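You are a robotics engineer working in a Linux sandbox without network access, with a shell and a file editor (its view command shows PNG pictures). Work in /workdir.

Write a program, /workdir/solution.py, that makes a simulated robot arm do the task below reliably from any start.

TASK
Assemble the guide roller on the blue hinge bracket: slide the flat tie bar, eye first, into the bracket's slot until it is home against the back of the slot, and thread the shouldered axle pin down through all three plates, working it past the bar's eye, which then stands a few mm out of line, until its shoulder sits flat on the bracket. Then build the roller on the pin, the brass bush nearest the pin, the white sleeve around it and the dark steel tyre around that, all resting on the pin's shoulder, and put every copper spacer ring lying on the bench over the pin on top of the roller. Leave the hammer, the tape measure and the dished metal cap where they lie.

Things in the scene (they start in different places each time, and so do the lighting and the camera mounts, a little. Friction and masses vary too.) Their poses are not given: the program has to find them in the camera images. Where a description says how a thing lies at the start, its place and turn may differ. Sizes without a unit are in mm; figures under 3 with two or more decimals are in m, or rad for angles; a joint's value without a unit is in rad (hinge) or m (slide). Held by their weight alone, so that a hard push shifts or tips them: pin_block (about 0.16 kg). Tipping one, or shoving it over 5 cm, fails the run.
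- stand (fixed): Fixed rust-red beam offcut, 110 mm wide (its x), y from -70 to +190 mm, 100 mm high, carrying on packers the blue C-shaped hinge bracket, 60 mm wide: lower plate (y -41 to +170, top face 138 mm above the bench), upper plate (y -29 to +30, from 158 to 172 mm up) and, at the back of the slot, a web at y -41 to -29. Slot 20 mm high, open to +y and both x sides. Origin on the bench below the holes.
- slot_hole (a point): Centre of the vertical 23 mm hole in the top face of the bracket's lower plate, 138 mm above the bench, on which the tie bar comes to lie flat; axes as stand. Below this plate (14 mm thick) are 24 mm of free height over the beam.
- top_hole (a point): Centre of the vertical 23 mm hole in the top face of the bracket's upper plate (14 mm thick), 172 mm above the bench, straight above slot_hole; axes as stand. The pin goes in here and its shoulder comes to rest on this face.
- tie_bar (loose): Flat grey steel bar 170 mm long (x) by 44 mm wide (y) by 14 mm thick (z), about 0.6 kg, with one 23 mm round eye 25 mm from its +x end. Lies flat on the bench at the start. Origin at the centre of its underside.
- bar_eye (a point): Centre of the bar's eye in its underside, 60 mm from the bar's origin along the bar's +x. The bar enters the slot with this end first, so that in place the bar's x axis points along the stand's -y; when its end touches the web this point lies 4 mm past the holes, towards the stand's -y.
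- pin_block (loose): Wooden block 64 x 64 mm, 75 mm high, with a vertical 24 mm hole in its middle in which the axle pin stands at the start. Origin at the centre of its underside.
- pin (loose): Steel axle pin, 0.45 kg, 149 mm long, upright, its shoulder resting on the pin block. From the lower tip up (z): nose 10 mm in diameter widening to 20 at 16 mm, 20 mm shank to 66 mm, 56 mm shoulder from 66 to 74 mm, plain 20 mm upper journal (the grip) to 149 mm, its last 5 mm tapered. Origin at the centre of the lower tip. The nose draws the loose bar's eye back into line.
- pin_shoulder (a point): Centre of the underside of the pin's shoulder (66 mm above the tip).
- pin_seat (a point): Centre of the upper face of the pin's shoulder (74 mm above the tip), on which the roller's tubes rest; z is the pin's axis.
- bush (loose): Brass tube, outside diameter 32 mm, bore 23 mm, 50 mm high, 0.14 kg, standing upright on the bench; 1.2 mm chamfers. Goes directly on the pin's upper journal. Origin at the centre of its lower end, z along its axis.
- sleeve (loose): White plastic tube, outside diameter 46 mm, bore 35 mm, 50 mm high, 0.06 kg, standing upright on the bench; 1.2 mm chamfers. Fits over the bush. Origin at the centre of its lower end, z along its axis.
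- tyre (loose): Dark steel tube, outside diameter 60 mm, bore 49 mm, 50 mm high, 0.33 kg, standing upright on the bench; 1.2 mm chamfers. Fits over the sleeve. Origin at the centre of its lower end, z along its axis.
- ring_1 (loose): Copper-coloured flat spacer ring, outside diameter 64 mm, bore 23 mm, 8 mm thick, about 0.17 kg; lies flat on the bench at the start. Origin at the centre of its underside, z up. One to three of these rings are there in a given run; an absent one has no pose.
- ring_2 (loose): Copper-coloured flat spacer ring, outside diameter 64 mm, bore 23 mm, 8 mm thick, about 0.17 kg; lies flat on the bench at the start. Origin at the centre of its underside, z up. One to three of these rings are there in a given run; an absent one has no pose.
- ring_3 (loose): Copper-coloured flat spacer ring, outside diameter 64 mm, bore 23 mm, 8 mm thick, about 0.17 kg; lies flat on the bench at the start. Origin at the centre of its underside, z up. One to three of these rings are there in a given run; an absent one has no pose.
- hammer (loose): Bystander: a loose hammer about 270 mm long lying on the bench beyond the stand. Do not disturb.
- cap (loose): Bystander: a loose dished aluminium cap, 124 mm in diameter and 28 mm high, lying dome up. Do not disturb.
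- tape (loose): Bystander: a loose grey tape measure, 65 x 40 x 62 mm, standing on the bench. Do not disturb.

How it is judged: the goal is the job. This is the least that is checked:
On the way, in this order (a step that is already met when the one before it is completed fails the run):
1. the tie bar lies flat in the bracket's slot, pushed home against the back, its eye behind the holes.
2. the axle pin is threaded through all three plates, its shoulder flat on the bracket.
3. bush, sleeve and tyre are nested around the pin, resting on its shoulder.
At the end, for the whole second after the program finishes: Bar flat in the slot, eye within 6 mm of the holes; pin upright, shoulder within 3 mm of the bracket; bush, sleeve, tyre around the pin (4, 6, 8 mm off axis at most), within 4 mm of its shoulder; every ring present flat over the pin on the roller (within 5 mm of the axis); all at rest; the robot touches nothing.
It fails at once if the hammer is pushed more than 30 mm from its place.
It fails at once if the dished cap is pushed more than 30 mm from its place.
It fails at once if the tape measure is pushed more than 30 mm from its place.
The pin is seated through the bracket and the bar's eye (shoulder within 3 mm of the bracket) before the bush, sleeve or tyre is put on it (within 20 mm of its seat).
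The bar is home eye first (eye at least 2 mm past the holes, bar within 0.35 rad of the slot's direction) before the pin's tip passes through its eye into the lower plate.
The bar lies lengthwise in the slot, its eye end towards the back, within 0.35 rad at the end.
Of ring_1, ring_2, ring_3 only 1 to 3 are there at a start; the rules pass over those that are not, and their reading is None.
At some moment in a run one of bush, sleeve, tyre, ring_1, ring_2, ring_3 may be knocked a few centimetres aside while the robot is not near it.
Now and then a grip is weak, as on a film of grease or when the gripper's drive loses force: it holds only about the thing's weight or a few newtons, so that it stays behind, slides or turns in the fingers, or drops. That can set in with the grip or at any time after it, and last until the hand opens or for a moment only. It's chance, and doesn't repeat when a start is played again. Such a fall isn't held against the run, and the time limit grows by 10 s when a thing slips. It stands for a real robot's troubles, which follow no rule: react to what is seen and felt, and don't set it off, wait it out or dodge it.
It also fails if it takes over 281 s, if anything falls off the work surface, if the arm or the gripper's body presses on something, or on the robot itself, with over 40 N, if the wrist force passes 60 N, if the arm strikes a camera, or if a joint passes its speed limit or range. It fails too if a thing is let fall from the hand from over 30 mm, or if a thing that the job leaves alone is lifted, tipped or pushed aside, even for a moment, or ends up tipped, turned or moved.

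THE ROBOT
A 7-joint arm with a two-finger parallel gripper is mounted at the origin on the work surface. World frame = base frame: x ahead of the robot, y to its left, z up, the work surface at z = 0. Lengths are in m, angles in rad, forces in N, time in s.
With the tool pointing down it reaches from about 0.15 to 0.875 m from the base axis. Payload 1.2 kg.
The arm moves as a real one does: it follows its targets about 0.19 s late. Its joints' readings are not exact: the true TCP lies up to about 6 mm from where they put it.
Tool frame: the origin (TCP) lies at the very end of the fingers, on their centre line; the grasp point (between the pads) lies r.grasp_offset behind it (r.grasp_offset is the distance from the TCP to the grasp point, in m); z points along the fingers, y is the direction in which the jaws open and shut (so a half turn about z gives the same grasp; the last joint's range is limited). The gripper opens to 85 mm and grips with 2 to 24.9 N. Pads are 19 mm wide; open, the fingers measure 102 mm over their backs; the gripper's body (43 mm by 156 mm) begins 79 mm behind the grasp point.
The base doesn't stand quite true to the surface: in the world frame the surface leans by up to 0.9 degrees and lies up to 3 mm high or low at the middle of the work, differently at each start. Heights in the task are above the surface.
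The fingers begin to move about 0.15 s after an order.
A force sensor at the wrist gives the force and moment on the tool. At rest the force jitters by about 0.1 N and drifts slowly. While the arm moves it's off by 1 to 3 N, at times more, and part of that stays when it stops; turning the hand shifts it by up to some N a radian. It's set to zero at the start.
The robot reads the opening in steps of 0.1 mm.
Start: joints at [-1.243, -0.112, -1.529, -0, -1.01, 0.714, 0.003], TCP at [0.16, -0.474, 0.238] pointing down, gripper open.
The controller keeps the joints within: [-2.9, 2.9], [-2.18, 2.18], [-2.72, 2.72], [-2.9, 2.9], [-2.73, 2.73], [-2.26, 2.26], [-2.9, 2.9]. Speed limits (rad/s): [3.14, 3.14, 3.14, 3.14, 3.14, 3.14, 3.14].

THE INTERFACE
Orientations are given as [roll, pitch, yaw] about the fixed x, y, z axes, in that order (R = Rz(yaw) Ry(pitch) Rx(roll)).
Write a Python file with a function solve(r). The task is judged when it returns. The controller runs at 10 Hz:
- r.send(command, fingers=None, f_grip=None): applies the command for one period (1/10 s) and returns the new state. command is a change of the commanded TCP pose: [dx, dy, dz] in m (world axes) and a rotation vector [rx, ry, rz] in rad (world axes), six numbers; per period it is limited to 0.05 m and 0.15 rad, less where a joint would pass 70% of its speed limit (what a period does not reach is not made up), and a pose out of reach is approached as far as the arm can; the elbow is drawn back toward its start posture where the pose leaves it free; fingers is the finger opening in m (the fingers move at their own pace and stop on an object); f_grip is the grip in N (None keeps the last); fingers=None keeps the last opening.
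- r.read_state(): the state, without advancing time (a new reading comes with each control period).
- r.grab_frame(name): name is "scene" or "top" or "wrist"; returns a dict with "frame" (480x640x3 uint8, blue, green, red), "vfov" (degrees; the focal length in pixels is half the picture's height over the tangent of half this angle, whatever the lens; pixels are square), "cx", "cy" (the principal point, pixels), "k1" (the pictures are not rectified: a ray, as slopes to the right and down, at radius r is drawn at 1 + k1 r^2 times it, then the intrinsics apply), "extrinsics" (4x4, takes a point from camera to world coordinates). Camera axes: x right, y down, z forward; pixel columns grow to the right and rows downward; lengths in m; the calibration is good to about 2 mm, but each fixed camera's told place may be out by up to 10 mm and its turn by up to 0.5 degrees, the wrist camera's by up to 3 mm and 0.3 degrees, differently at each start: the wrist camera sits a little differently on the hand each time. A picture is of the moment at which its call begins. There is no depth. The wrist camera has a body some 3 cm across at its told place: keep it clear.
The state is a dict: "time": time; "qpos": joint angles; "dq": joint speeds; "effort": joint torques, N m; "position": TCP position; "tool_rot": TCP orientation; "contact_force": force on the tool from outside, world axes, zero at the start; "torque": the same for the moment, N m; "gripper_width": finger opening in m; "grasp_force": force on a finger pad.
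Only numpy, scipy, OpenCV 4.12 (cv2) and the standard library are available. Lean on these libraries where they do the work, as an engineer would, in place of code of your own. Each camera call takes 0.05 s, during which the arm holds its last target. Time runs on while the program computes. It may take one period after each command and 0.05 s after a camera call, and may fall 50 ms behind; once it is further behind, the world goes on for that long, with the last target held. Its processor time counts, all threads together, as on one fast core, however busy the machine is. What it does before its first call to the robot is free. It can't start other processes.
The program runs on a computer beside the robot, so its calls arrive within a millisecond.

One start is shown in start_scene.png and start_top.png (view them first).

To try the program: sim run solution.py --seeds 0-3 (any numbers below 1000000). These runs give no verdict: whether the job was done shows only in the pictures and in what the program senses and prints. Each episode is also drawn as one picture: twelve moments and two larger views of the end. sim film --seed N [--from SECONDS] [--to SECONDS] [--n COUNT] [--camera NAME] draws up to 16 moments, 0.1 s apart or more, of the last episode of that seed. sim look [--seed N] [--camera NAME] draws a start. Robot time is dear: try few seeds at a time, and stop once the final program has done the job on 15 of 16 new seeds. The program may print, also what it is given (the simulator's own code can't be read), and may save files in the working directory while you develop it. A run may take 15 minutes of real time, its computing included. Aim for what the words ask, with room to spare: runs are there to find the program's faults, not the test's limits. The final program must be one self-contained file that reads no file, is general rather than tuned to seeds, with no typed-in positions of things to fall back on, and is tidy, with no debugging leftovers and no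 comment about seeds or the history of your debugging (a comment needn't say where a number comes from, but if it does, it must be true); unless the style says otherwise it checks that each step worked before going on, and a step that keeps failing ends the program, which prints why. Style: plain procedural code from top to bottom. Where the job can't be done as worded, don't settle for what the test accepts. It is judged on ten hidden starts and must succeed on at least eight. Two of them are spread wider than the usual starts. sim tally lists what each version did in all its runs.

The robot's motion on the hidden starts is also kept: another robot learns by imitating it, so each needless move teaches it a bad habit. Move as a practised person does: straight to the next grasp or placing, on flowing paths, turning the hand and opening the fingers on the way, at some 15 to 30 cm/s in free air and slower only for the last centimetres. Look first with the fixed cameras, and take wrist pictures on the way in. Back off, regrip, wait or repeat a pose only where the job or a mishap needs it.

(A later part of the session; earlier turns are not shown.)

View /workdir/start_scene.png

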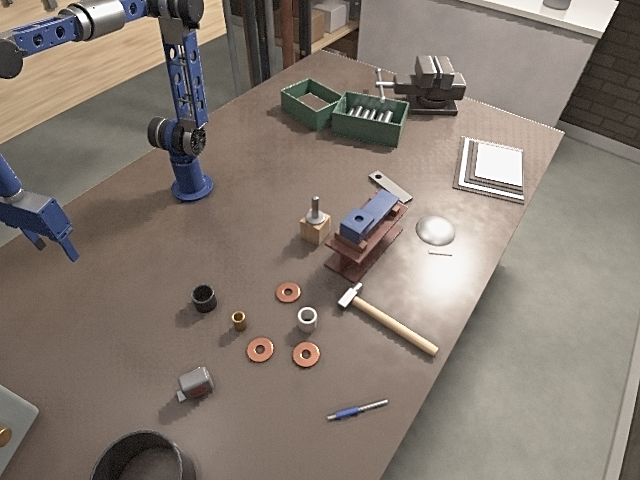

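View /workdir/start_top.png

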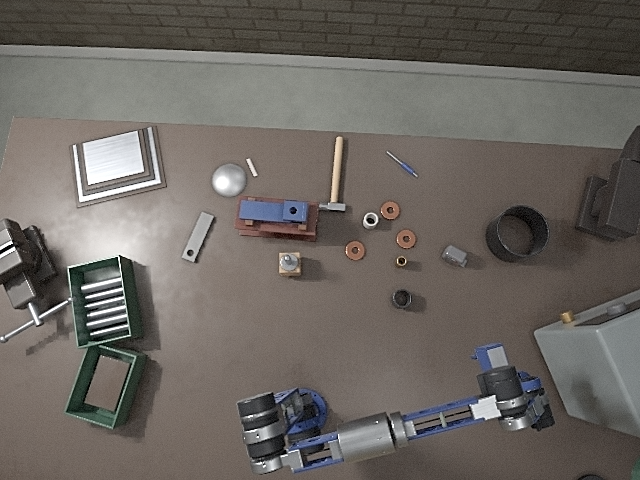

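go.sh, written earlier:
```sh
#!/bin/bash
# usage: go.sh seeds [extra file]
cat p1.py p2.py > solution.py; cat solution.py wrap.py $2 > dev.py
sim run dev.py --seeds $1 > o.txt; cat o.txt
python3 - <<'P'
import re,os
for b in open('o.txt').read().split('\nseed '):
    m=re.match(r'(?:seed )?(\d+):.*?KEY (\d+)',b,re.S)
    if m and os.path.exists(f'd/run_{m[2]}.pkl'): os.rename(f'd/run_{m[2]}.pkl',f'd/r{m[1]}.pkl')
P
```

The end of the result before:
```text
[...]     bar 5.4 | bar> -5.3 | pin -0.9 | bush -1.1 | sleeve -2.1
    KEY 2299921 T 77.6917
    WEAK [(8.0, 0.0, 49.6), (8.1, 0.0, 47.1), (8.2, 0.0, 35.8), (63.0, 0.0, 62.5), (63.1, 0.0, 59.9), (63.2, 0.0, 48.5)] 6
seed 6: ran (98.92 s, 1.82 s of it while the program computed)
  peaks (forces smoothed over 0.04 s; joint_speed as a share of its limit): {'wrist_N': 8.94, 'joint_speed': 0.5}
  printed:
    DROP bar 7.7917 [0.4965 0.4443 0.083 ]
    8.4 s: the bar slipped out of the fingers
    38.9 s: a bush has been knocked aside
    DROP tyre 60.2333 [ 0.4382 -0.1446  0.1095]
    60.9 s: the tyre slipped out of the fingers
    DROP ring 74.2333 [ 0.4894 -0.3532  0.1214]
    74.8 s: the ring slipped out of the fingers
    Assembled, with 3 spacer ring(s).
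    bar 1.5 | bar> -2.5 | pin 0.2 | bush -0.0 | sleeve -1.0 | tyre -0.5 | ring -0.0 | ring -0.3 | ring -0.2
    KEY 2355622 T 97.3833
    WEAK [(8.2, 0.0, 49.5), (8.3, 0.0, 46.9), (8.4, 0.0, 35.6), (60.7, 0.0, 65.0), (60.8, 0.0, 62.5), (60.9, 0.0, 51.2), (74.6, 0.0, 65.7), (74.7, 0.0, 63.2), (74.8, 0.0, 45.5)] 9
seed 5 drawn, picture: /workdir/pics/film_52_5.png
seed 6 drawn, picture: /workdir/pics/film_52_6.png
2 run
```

```bash
cd /workdir && cat p1.py p2.py > solution.py && wc -l solution.py && cat p1.py
```

```bash
cd /workdir && cat p2.py
```

```bash
cd /workdir && sim tally | tail -30; cat go.sh; cat x_drop.py; cat wrap.py; ls pics | tail -20
```

```text
1203 solution.py
"""Assemble the guide roller: tie bar, axle pin, bush, sleeve, tyre and spacer rings.

The fixed cameras find each thing roughly, the wrist camera fits its edges on the way in
and watches it in the fingers, and the wrist force tells when it is home.

A pose is [x, y, z, yaw, pitch] in m and rad. Outlines and hand sizes are written in mm.
The stand's own x axis is taken along the way the bar slides in.
"""
from types import SimpleNamespace

import cv2
import numpy as np
from scipy.interpolate import CubicSpline
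from scipy.ndimage import gaussian_filter1d
from scipy.spatial.transform import Rotation

PERIOD = 0.1
START_TCP = (0.16, -0.474, 0.238)      # the controller's first target
SPEED, TURN_RATE, ACCEL = 0.27, 1.2, 0.5
GRIP = 24.9
LAST_JOINT = 2.7                       # how far the hand is turned from straight ahead
TRIES = 4
NUDGES = 0.003 * np.array([(0, 0), (1, 0), (-1, 0), (0, 1), (0, -1), (2, 0), (-2, 0), (0, 2), (0, -2)])

PLATE_Z, BRACKET_Z, BLOCK_Z = 0.138, 0.172, 0.075
SHANK, SHOULDER, JOURNAL = 0.066, 0.008, 0.075
TUBE_HEIGHT, RING_HEIGHT = 0.050, 0.008
WIDTH = {"bar": 0.044, "pin": 0.020, "bush": 0.032, "sleeve": 0.046, "tyre": 0.060, "ring": 0.064}
# Height of the fingertips over a thing's origin when it is gripped (the pin's: under its shoulder).
GRIP_Z = {"bar": 0.003, "pin": 0.045, "bush": 0.022, "sleeve": 0.022, "tyre": 0.022, "ring": 0.0003}
TUBES = ("bush", "sleeve", "tyre")

MAP_STEP = 0.0025
MAP_X = np.arange(0.10, 0.86, MAP_STEP)
MAP_Y = np.arange(-0.60, 0.60, MAP_STEP)
UP = np.array([0.0, 0.0, 1.0])
FLIP = np.diag([1.0, -1.0, -1.0, 1.0])  # tool frame <-> hand frame, whose z points up


class Mishap(Exception):
    """A step went wrong and may be tried again."""


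class WeakGrip(Mishap):
    """The fingers lost their force while the thing still stood in its place."""


class GiveUp(Exception):
    """The job cannot go on."""


# ---------------------------------------------------------------- geometry

def wrap(angle):
    return (angle + np.pi) % (2 * np.pi) - np.pi


def rotation(yaw, pitch=0.0):
    c, s, cp, sp = np.cos(yaw), np.sin(yaw), np.cos(pitch), np.sin(pitch)
    return np.array([[c * cp, -s, c * sp], [s * cp, c, s * sp], [-sp, 0.0, cp]])


def heading(yaw):
    return np.array([np.cos(yaw), np.sin(yaw), 0.0])


def circle(radius, z, x=0.0, count=48):
    """Edge samples, each a point and its tangent."""
    a = np.linspace(0, 2 * np.pi, count, endpoint=False)
    points = np.c_[x + radius * np.cos(a), radius * np.sin(a), np.full(count, z)]
    return np.c_[points / 1000, -np.sin(a), np.cos(a), np.zeros(count)]


def polyline(corners, step):
    """Edge samples along straight lines from corner to corner."""
    corners = np.array(corners, float)
    samples = []
    for p, q in zip(corners, corners[1:]):
        length = np.linalg.norm(q - p)
        points = np.linspace(p, q, int(length / step) + 2)[1:-1]
        samples.append(np.c_[points / 1000, np.tile((q - p) / length, (len(points), 1))])
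    return np.vstack(samples)


def plate(x0, x1, half, z):
    """Three sides of a rectangle, open at x0."""
    return [(x0, -half, z), (x1, -half, z), (x1, half, z), (x0, half, z)]


def tube_rim(outside, bore):
    return np.vstack([circle(outside / 2 - 0.6, 49.4), circle(bore / 2 + 0.6, 49.4)])


EDGES = {
    "stand": np.vstack([polyline(plate(-30, 41, 30, 172) + [(-30, -30, 172)], 3),
                        circle(11.5, 172, count=32), polyline(plate(-45, -170, 30, 138), 5)]),
    "bar": np.vstack([polyline(plate(-85, 85, 22, 14) + [(-85, -22, 14)], 4), circle(11.5, 14, 60, 32)]),
    "pin": circle(27.4, 8, count=72),
    "pin_top": circle(7, 83),
    "bush": tube_rim(32, 23),
    "sleeve": tube_rim(46, 35),
    "tyre": tube_rim(60, 49),
    "ring": np.vstack([circle(31.3, 8, count=64), circle(12, 8, count=32)]),
}
# Where to sample a thing's colour.
FACES = {"ring": circle(22, 8), **{kind: circle(WIDTH[kind] * 500 - 2.5, 50) for kind in TUBES}}
# The flanks (radius and height at each end) and rims (radius, height) of the things that can fall over.
FLANKS = {"pin": [(5, -66, 10, -50), (10, -50, 10, -6), (28, 0, 28, 8), (10, 14, 10, 78), (10, 78, 7, 83)],
          **{kind: [(WIDTH[kind] * 500, 0, WIDTH[kind] * 500, 50)] for kind in TUBES}}
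RIMS = {"pin": [(5, -66), (28, 0), (28, 8), (7, 83)],
        **{kind: [(WIDTH[kind] * 500 - 0.5, z) for z in (0.5, 49.5)] for kind in TUBES}}
# The two ways a pin can lie, as its origin's height and its pitch.
PIN_RESTS = [(0.029, np.radians(-104.5)), (0.0265, np.radians(-71))]


# ---------------------------------------------------------------- pictures

def project(shot, points):
    camera = shot["extrinsics"]
    local = (points - camera[:3, 3]) @ camera[:3, :3]
    slope = local[..., :2] / np.maximum(local[..., 2:], 1e-3)
    r2 = np.minimum((slope ** 2).sum(-1, keepdims=True), 2.0)
    focal = 240 / np.tan(np.radians(shot["vfov"]) / 2)
    return slope * (1 + shot["k1"] * r2) * focal + [shot["cx"], shot["cy"]]


def plan_view(shot, image, xs, ys, z):
    """The image redrawn on the level grid xs by ys at height z."""
    x, y = np.meshgrid(xs, ys, indexing="ij")
    pixels = project(shot, np.dstack([x, y, np.full_like(x, z)])).astype(np.float32)
    return cv2.remap(image, pixels, None, cv2.INTER_LINEAR, borderMode=cv2.BORDER_REPLICATE)


def fixed_shot(job, name):
    """A fixed camera's picture, with lightness, redness and yellowness relative to the bench."""
    shot = dict(job.r.grab_frame(name))
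    small = cv2.resize(shot["frame"], None, fx=0.25, fy=0.25, interpolation=cv2.INTER_AREA)
    bench = cv2.resize(cv2.medianBlur(small, 21), (640, 480)).astype(np.float32)
    soft = cv2.GaussianBlur(shot["frame"].astype(np.float32), (0, 0), 0.6)
    mix = np.array([[1 / 3, 1 / 3, 1 / 3], [0, -1, 1], [-1, 1, 0]])
    shot["contrast"] = cv2.transform(cv2.log((soft + 5) / (bench + 5)), mix)
    return shot


def wrist_shot(job):
    """A wrist picture, with the camera's place corrected and the hand's pose noted."""
    state = job.r.read_state()
    shot = dict(job.r.grab_frame("wrist"))
    tool = np.eye(4)
    tool[:3, :3] = Rotation.from_euler("xyz", state["tool_rot"]).as_matrix()
    tool[:3, 3] = state["position"]
    shot["hand"] = tool @ FLIP
    shot["extrinsics"] = np.array(shot["extrinsics"])
    shot["extrinsics"][:3, 3] += shot["hand"][:3, :3] @ job.camera_shift
    shot["width"] = state["gripper_width"]
    shot["soft"] = cv2.GaussianBlur(shot["frame"].astype(np.float32), (0, 0), 0.7)
    return shot


def in_hand_frame(shot):
    return dict(shot, extrinsics=np.linalg.inv(shot["hand"]) @ shot["extrinsics"], hand=np.eye(4))


# ---------------------------------------------------------------- finding things from afar

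def band(layer, inner, outer, sectors=1):
    """Mean of a plan view over a ring (radii in mm) around every place, sector by sector."""
    cell = MAP_STEP * 1000
    n = int(outer / cell) + 1
    u, v = np.mgrid[-n:n + 1, -n:n + 1] * cell
    radius = np.hypot(u, v)
    weight = np.clip((outer - radius) / cell + 0.5, 0, 1)
    if inner:
        weight *= np.clip((radius - inner) / cell + 0.5, 0, 1)
    sector = ((np.arctan2(v, u) / (2 * np.pi) + 0.5) * sectors).astype(int) % sectors
    kernels = [weight * (sector == k) for k in range(sectors)]
    means = [cv2.filter2D(layer, -1, (k / k.sum()).astype(np.float32)) for k in kernels]
    return means[0] if sectors == 1 else np.sort(means, axis=0)


def likeness(shot, kind, xs, ys):
    """How much each place looks like a round thing of this kind from above: about 1 if it does."""
    z = {"ring": RING_HEIGHT, "pin": BLOCK_Z + SHOULDER}.get(kind, TUBE_HEIGHT)
    light, red, yellow = cv2.split(plan_view(shot, shot["contrast"], xs, ys, z))
    if kind == "ring":
        cues = [(band(red, 14, 28, 4)[0] - band(red, 38, 44, 8)[-3]) / 0.18,
                (band(light, 15, 28) - band(light, 0, 8)) / 0.18, band(yellow, 14, 28, 4)[0] / 0.055]
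    elif kind == "pin":
        cues = [(band(yellow, 30, 38, 4)[0] - band(yellow, 0, 22)) / 0.08,
                (band(red, 30, 38, 4)[0] - band(red, 0, 22)) / 0.08,
                (band(light, 0, 30) - band(light, 48, 56)) / 0.35, band(yellow, 30, 38) / 0.03]
    elif kind == "bush":
        cues = [(band(yellow, 0, 15) - band(yellow, 26, 32, 4)[-1]) / 0.2,
                (band(light, 11, 16, 4)[0] - band(light, 0, 8)) / 0.6]
    elif kind == "sleeve":
        rim = band(light, 17.5, 22.5, 6)[0]
        cues = [(rim - band(light, 0, 12)) / 0.8, (rim - band(light, 32, 38, 8)[-2]) / 0.55,
                rim / 0.5, -band(red, 17, 23) / 0.06]
    else:
        bore, around = band(light, 10, 23, 8), band(light, 36, 42, 8)
        cues = [(around[2] - bore[-2]) / 0.4, -bore[-1] / 0.4,
                (band(light, 25, 30) - band(light, 17, 23)) / 0.12, 2 - 5 * abs(around[4]),
                2 - 8 * abs(band(yellow, 0, 28)), 2 - 8 * abs(band(red, 0, 28))]
    return np.minimum.reduce(cues)


def peaks(score, xs, ys, count):
    """The best places of a score map, as (score, [x, y])."""
    score, found = score.copy(), []
    for _ in range(count):
        _, best, _, (j, i) = cv2.minMaxLoc(score)
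        found.append((best, np.array([xs[i], ys[j]])))
        cv2.circle(score, (j, i), 14, -9, -1)
    return found


def find_strip(hole_score, layer, length, half_width):
    """A flat strip with a hole near one end: (score, the hole's place, heading towards that end)."""
    angles = np.radians(np.arange(0.0, 360.0, 2.0))[:, None]
    along = -np.linspace(0.02, length, 14)

    def sample(hole, across):
        x = hole[0] + along * np.cos(angles) - across * np.sin(angles)
        y = hole[1] + along * np.sin(angles) + across * np.cos(angles)
        cells = np.dstack([y - MAP_Y[0], x - MAP_X[0]]) / MAP_STEP
        return cv2.remap(layer, cells.astype(np.float32), None, cv2.INTER_LINEAR)

    found = []
    for score, hole in peaks(hole_score, MAP_X, MAP_Y, 8):
        steps = [sample(hole, side * (half_width - 0.006)) - sample(hole, side * (half_width + 0.006))
                 for side in (-1, 1)]
        fit = np.sort(np.hstack(steps), axis=1)[:, :20].mean(1)
        found.append((min(fit.max(), score), hole, angles[fit.argmax(), 0]))
    return max(found, key=lambda strip: strip[0])


def find_stand(top):
    light, red, yellow = cv2.split(plan_view(top, top["contrast"], MAP_X, MAP_Y, BRACKET_Z))
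    blue = -red - yellow
    hole_score = np.minimum(band(light, 15, 25, 4)[0] - band(light, 0, 8), band(blue, 15, 25))
    score, hole, yaw = find_strip(hole_score, blue, 0.15, 0.030)
    return np.array([*hole, 0.0, yaw, 0.0]) if score > 0.12 else None


def find_bar(top):
    light, red, _ = cv2.split(plan_view(top, top["contrast"], MAP_X, MAP_Y, 0.014))
    hole_score = band(light, 14, 20, 4)[0] - band(light, 0, 8)
    score, eye, yaw = find_strip(hole_score, light - 2 * red, 0.135, 0.022)
    return np.array([*(eye - 0.060 * heading(yaw)[:2]), 0.0, yaw, 0.0]) if score > 0.12 else None


def find_round(top, kind, near=None):
    """Likely places of round things of one kind, best first; all over the bench or near a place."""
    xs, ys = MAP_X, MAP_Y
    if near is not None:
        xs, ys = (c + np.arange(-0.12, 0.12, MAP_STEP) for c in near[:2])
    score, rim = likeness(top, kind, xs, ys), np.s_[16:-16]
    return [place for place in peaks(score[rim, rim], xs[rim], ys[rim], 5) if place[0] > 0.4]


def dark_from_the_side(scene, xy):
    """How much a place stands out as a dark lump in the scene camera."""
    xs, ys = (c + np.arange(-0.085, 0.085, MAP_STEP) for c in xy)
    light = plan_view(scene, scene["contrast"], xs, ys, TUBE_HEIGHT / 2)[..., 0].copy()
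    lump = np.minimum(band(light, 48, 56, 8)[1], 0) - band(light, 0, 24)
    return lump[22:-22, 22:-22].max()


def covers(kind, pose, places):
    """Which of these places a thing covers in a plan view, with a margin for its height."""
    local = (places - pose[:2]) @ rotation(pose[3])[:2, :2]
    box = {"stand": (-0.06, 0.135, 0.095), "bracket": (-0.06, 0.13, 0.06), "bar": (0.0, 0.102, 0.039)}.get(kind)
    if box:
        return (abs(local[:, 0] - box[0]) < box[1]) & (abs(local[:, 1]) < box[2])
    return np.hypot(*local.T) < (0.06 if kind == "pin" else WIDTH[kind] / 2 + 0.016)


def find_clutter(top, known):
    """Places covered by bystanders: whatever is greyer or lighter than the bench and not a known thing."""
    xs, ys = MAP_X[::2], MAP_Y[::2]
    light, red, _ = cv2.split(plan_view(top, top["contrast"], xs, ys, 0.045))
    mask = ((red < -0.06) | (light > 0.3)).astype(np.uint8)
    i, j = np.nonzero(cv2.morphologyEx(mask, cv2.MORPH_OPEN, np.ones((3, 3), np.uint8)))
    places = np.c_[xs[i], ys[j]]
    for kind, pose in known:
        places = places[~covers(kind, pose, places)]
    return places


# ---------------------------------------------------------------- measuring with the wrist camera

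def hidden_by_hand(shot, points, load):
    """Which points lie behind the fingers, or behind a load (half length, half width, top, bottom)."""
    turn, origin = shot["hand"][:3, :3], shot["hand"][:3, 3]
    points, eye = (points - origin) @ turn, (shot["extrinsics"][:3, 3] - origin) @ turn

    def crossing(heights):
        share = (heights[:, None] - eye[2]) / np.minimum(points[:, 2] - eye[2], -1e-3)
        return share < 1, *(abs(eye[k] + share * (points[:, k] - eye[k])) for k in (0, 1))

    heights = np.linspace(0, 0.07, 9)
    flare = 0.35 * np.maximum(heights[:, None] - 0.02, 0)
    before, x, y = crossing(heights)
    y = y - shot["width"] / 2
    hidden = (before & (x < 0.012 + flare / 2) & (y > -0.0015) & (y < 0.011 + flare)).any(0)
    if load is not None:
        before, x, y = crossing(np.linspace(load[2], load[3], 6))
        hidden |= (before & (x < load[0] + 0.002) & (y < load[1] + 0.002)).any(0)
    return hidden


def in_picture(pixels):
    """Inside the wrist picture and above the gripper's body, which fills its foot."""
    return (pixels > 8).all(-1) & (pixels < [632, 412]).all(-1)


def placed(edges, pose):
    return edges[:, :3] @ rotation(pose[3], pose[4]).T + pose[:3]


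def search_edges(shot, edges, pose, reach):
    """The level shifts of a pose, up to reach, that lay its edges on the picture's; best first."""
    cell, eye, points = 0.001, shot["extrinsics"][:3, 3], placed(edges, pose)
    level = np.median(points[:, 2])

    def flattened(p):
        return eye[:2] + (p[:, :2] - eye[:2]) * (level - eye[2]) / (p[:, 2:] - eye[2])

    tangents = flattened(points + 1e-4 * edges[:, 3:] @ rotation(pose[3], pose[4]).T) - flattened(points)
    angles = 2 * np.arctan2(tangents[:, 1], tangents[:, 0])
    cells = np.rint((flattened(points) - pose[:2]) / cell).astype(int)
    low, high, n = cells.min(0), cells.max(0), int(reach / cell)
    xs, ys = (pose[k] + cell * np.arange(low[k] - n, high[k] + n + 1) for k in (0, 1))
    view = plan_view(shot, shot["soft"], xs, ys, level)
    gx, gy = cv2.Sobel(view, -1, 0, 1), cv2.Sobel(view, -1, 1, 0)
    xx, yy, xy = (gx * gx).sum(2), (gy * gy).sum(2), (gx * gy).sum(2)
    cos2, sin2 = (cv2.GaussianBlur(v / (xx + yy + 80 ** 2), (0, 0), 0.8) for v in (yy - xx, -2 * xy))
    score = np.zeros((2 * n + 1, 2 * n + 1), np.float32)
    for (i, j), c, s in zip(cells - low, np.cos(angles).tolist(), np.sin(angles).tolist()):
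        window = np.s_[i:i + 2 * n + 1, j:j + 2 * n + 1]
        score += c * cos2[window] + s * sin2[window]
    shifts = cell * np.arange(-n, n + 1)
    found = peaks(score / len(cells), pose[0] + shifts, pose[1] + shifts, 3)
    return [(value, np.array([*place, *pose[2:]])) for value, place in found if value > 0.3]


def fit_edges(shot, edges, pose, free, reaches=(5, 3, 2), load=None, fingers=True):
    """Adjust the free entries of a pose until its edges lie on the picture's.

    Returns the pose and the share of its visible edge samples that agree with the picture.
    """
    pose, free = np.array(pose, float), list(free)
    for reach in reaches:
        points = placed(edges, pose)
        pixels = project(shot, points)
        seen = in_picture(pixels)
        if fingers:
            seen &= ~hidden_by_hand(shot, points, load)
        if seen.mean() < 0.35:
            return pose, 0.0
        along = project(shot, points + 1e-4 * edges[:, 3:] @ rotation(pose[3], pose[4]).T) - pixels
        normal = along[:, ::-1] * [1, -1] / (np.linalg.norm(along, axis=1, keepdims=True) + 1e-12)
        moved = np.array([project(shot, placed(edges, pose + 1e-4 * np.eye(5)[k])) for k in free])
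        jacobian = ((moved - pixels) * normal).sum(2).T[seen] / 1e-4

        # The strongest colour step near each sample, across its edge.
        offsets = np.arange(-reach - 1.5, reach + 1.6, 0.5)
        across = pixels[seen, None] + offsets[:, None] * normal[seen, None]
        colours = cv2.remap(shot["soft"], across.astype(np.float32), None, cv2.INTER_LINEAR)
        slope = np.linalg.norm(colours[:, 4:] - colours[:, :-4], axis=2)
        before, here, after, offsets = slope[:, :-2], slope[:, 1:-1], slope[:, 2:], offsets[3:-3]
        crest = np.where((here >= before) & (here >= after), here, 0) * np.exp(-0.5 * (offsets / reach) ** 2)
        best = np.arange(len(crest)), crest.argmax(1)
        bend = np.minimum((before - 2 * here + after)[best], -1e-6)
        miss = offsets[best[1]] + 0.25 * np.clip((before - after)[best] / bend, -1, 1)
        strength = np.clip((crest[best] - 6) / 20, 0, 1)

        step = np.zeros(len(free))
        for scale in reach / np.array([2, 3, 4, 4]):
            weighted = jacobian.T * (strength / (1 + ((miss - jacobian @ step) / scale) ** 2))
            step = np.linalg.solve(weighted @ jacobian + 10 * np.eye(len(free)), weighted @ miss)
        pose[free] += step
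    return pose, float(((abs(miss - jacobian @ step) < 1.2) & (strength > 0.2)).mean())


def has_colour(shot, kind, points):
    """Whether the picture shows the colour of this kind of thing at these points."""
    pixels = project(shot, points[None]).astype(np.float32)
    blue, green, red = np.median(cv2.remap(shot["soft"], pixels, None, cv2.INTER_LINEAR)[0], axis=0) + 5
    bench, grey = np.median(shot["soft"][:400:16, ::16, 1]), red < 1.3 * blue
    return {"ring": red > 1.12 * green and red > 1.42 * blue, "bush": green > 1.22 * blue and red < 1.4 * green,
            "sleeve": grey and green > 0.9 * bench, "tyre": grey and green < 1.35 * bench, "pin": grey}[kind]


def measure(shot, kind, pose, reach, load=None):
    """The pose of a thing standing within reach of the given one, or None if the picture does not show it."""
    edges = EDGES[kind]
    if in_picture(project(shot, placed(edges, pose))).mean() < 0.75:
        return None
    free = {"stand": (0, 1, 2, 3), "bar": (0, 1, 2, 3), "ring": (0, 1, 2)}.get(kind, (0, 1))
    for _, guess in search_edges(shot, edges, pose, reach):
        found, agreement = fit_edges(shot, edges, guess, free, (7, 4, 3, 2), load)
        if agreement > (0.4 if kind in TUBES else 0.5) and abs(found[2] - pose[2]) < 0.02:
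            if kind not in FACES or has_colour(shot, kind, placed(FACES[kind], found)):
                return found
    return None


def silhouette(shot, kind, pose):
    """The edges that a fallen tube or pin shows to the camera: its flanks and the near halves of its rims."""
    eye = (shot["extrinsics"][:3, 3] - pose[:3]) @ rotation(pose[3], pose[4])
    facing = np.arctan2(eye[1], eye[0])
    edges = []
    for r0, z0, r1, z1 in FLANKS[kind]:
        for side in (-1, 1):
            out = heading(facing + side * np.arccos(min(r0 / 1000 / np.hypot(*eye[:2]), 1.0)))
            edges.append(polyline([r0 * out + z0 * UP, r1 * out + z1 * UP], 2))
    for radius, z in RIMS[kind]:
        rim = circle(radius, z, count=int(2 * radius) + 8)
        edges.append(rim[rim[:, :3] @ heading(facing) > 0])
    return np.vstack(edges)


def measure_fallen(shot, kind, near, bench, reach, yaws):
    """The pose of a tube or pin lying on its side near a place, or None. Its top points away from its yaw."""
    rests = PIN_RESTS if kind == "pin" else [(WIDTH[kind] / 2, -np.pi / 2)]
    middle = np.array([0, 0, SHOULDER if kind == "pin" else TUBE_HEIGHT]) / 2
    guesses = []
    for height, pitch in rests:
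        for yaw in yaws:
            pose = np.r_[near[:2] - (rotation(yaw, pitch) @ middle)[:2], bench + height, yaw, pitch]
            guesses += search_edges(shot, silhouette(shot, kind, pose), pose, reach)[:1]
    fits = []
    for _, pose in sorted(guesses, key=lambda guess: -guess[0])[:8]:
        for reaches in ((8, 5), (4, 3, 2)):
            pose, agreement = fit_edges(shot, silhouette(shot, kind, pose), pose, (0, 1, 3), reaches)
        core = np.linspace(*{"pin": (-0.045, 0.075)}.get(kind, (0.008, 0.042)), 15)[:, None] * UP
        if agreement > 0.4 and has_colour(shot, kind, placed(core, pose)):
            fits.append((agreement, pose))
    return max(fits, key=lambda fit: fit[0])[1] if fits else None


def calibrate_wrist_camera(job):
    """Find how the wrist camera sits on the hand from where it sees the two open pads."""
    shot = in_hand_frame(wrist_shot(job))
    shot["soft"] = (shot["soft"] + wrist_shot(job)["soft"]) / 2
    half = shot["width"] * 500
    pads = []
    for side in (-1, 1):
        face, back = side * half, side * (half + 2.8)
        corners = [(-8.5, back, 2.4), (-8.5, face, 2.4), (8.5, face, 2.4), (8.5, face, 27.4), (8.5, back, 27.4)]
        pads += [polyline(corners[:2], 0.9), polyline(corners[1:4], 1.6), polyline(corners[3:], 0.9)]
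    pads = np.vstack(pads)
    fits = [fit_edges(shot, pads, [x, y, 0, 0, 0], (0, 1, 2), (6, 4, 3, 2), fingers=False)
            for x in (-0.001, 0.002) for y in (-0.002, 0.002)]
    pose, agreement = max(fits, key=lambda fit: fit[1])
    if agreement > 0.6 and abs(pose[:3]).max() < 0.006:
        job.camera_shift = -pose[:3]


def bench_height(job, xy):
    """The bench's height here, from a plane through the things measured so far."""
    samples = np.array(list(job.heights.values())).reshape(-1, 4)
    rows = np.c_[np.ones(len(samples)), samples[:, :2] - xy[:2]] / samples[:, 3:]
    rows = np.vstack([rows, np.diag([1 / 0.01, 1 / 0.012, 1 / 0.012])])
    return np.linalg.lstsq(rows, np.r_[samples[:, 2] / samples[:, 3], 0, 0, 0], rcond=None)[0][0]


def taken_by_twin(job, thing, place):
    """Whether another thing of the same kind is known to lie at this place."""
    return any(other is not thing and other.kind == thing.kind and np.linalg.norm(other.pose[:3] - place[:3]) < 0.03
               for other in job.things)


def look_at(job, shot, thing, load=None):
    """Improve the pose of a thing from a wrist picture, if it shows there.

    Its height comes from all sightings together, its place from the nearest line of sight.
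    """
    guess = thing.pose.copy()
    if thing.on_bench and not thing.sights:
        guess[2] = bench_height(job, guess) + thing.raised
    found = measure(shot, thing.kind, guess, 0.008, load) if thing.sights else None
    if found is None:
        found = measure(shot, thing.kind, guess, 0.06, load)
    if found is None or taken_by_twin(job, thing, found):
        return
    if np.hypot(*(found - guess)[:2]) > 0.012:
        thing.sights = []
    ray = found[:3] + EDGES[thing.kind][0, 2] * UP - shot["extrinsics"][:3, 3]
    distance = np.linalg.norm(ray)
    along = np.outer(ray, ray) / distance ** 2
    size_error = {"stand": 0.02, "bar": 0.02, "ring": 0.05}.get(thing.kind, np.inf) * distance ** 2
    weight = (np.eye(3) - along) / (0.005 * distance) ** 2 + along / size_error ** 2
    thing.sights.append(SimpleNamespace(pose=found, ray=ray, distance=distance, weight=weight))

    spread = np.linalg.inv(sum(s.weight for s in thing.sights) + np.eye(3))
    place = spread @ (sum(s.weight @ s.pose[:3] for s in thing.sights) + guess[:3])
    z = guess[2]
    if thing.on_bench:
        job.heights[id(thing)] = (*place[:2], place[2] - thing.raised, np.sqrt(spread[2, 2] + 0.0006 ** 2))
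        z = bench_height(job, place) + thing.raised
    if np.isfinite(size_error):
        z += (place[2] - z) / (1 + spread[2, 2] / 0.0015 ** 2)
    nearest = min(thing.sights, key=lambda s: s.distance)
    thing.pose = np.r_[nearest.pose[:3] + nearest.ray * (z - nearest.pose[2]) / nearest.ray[2], nearest.pose[3:]]
```

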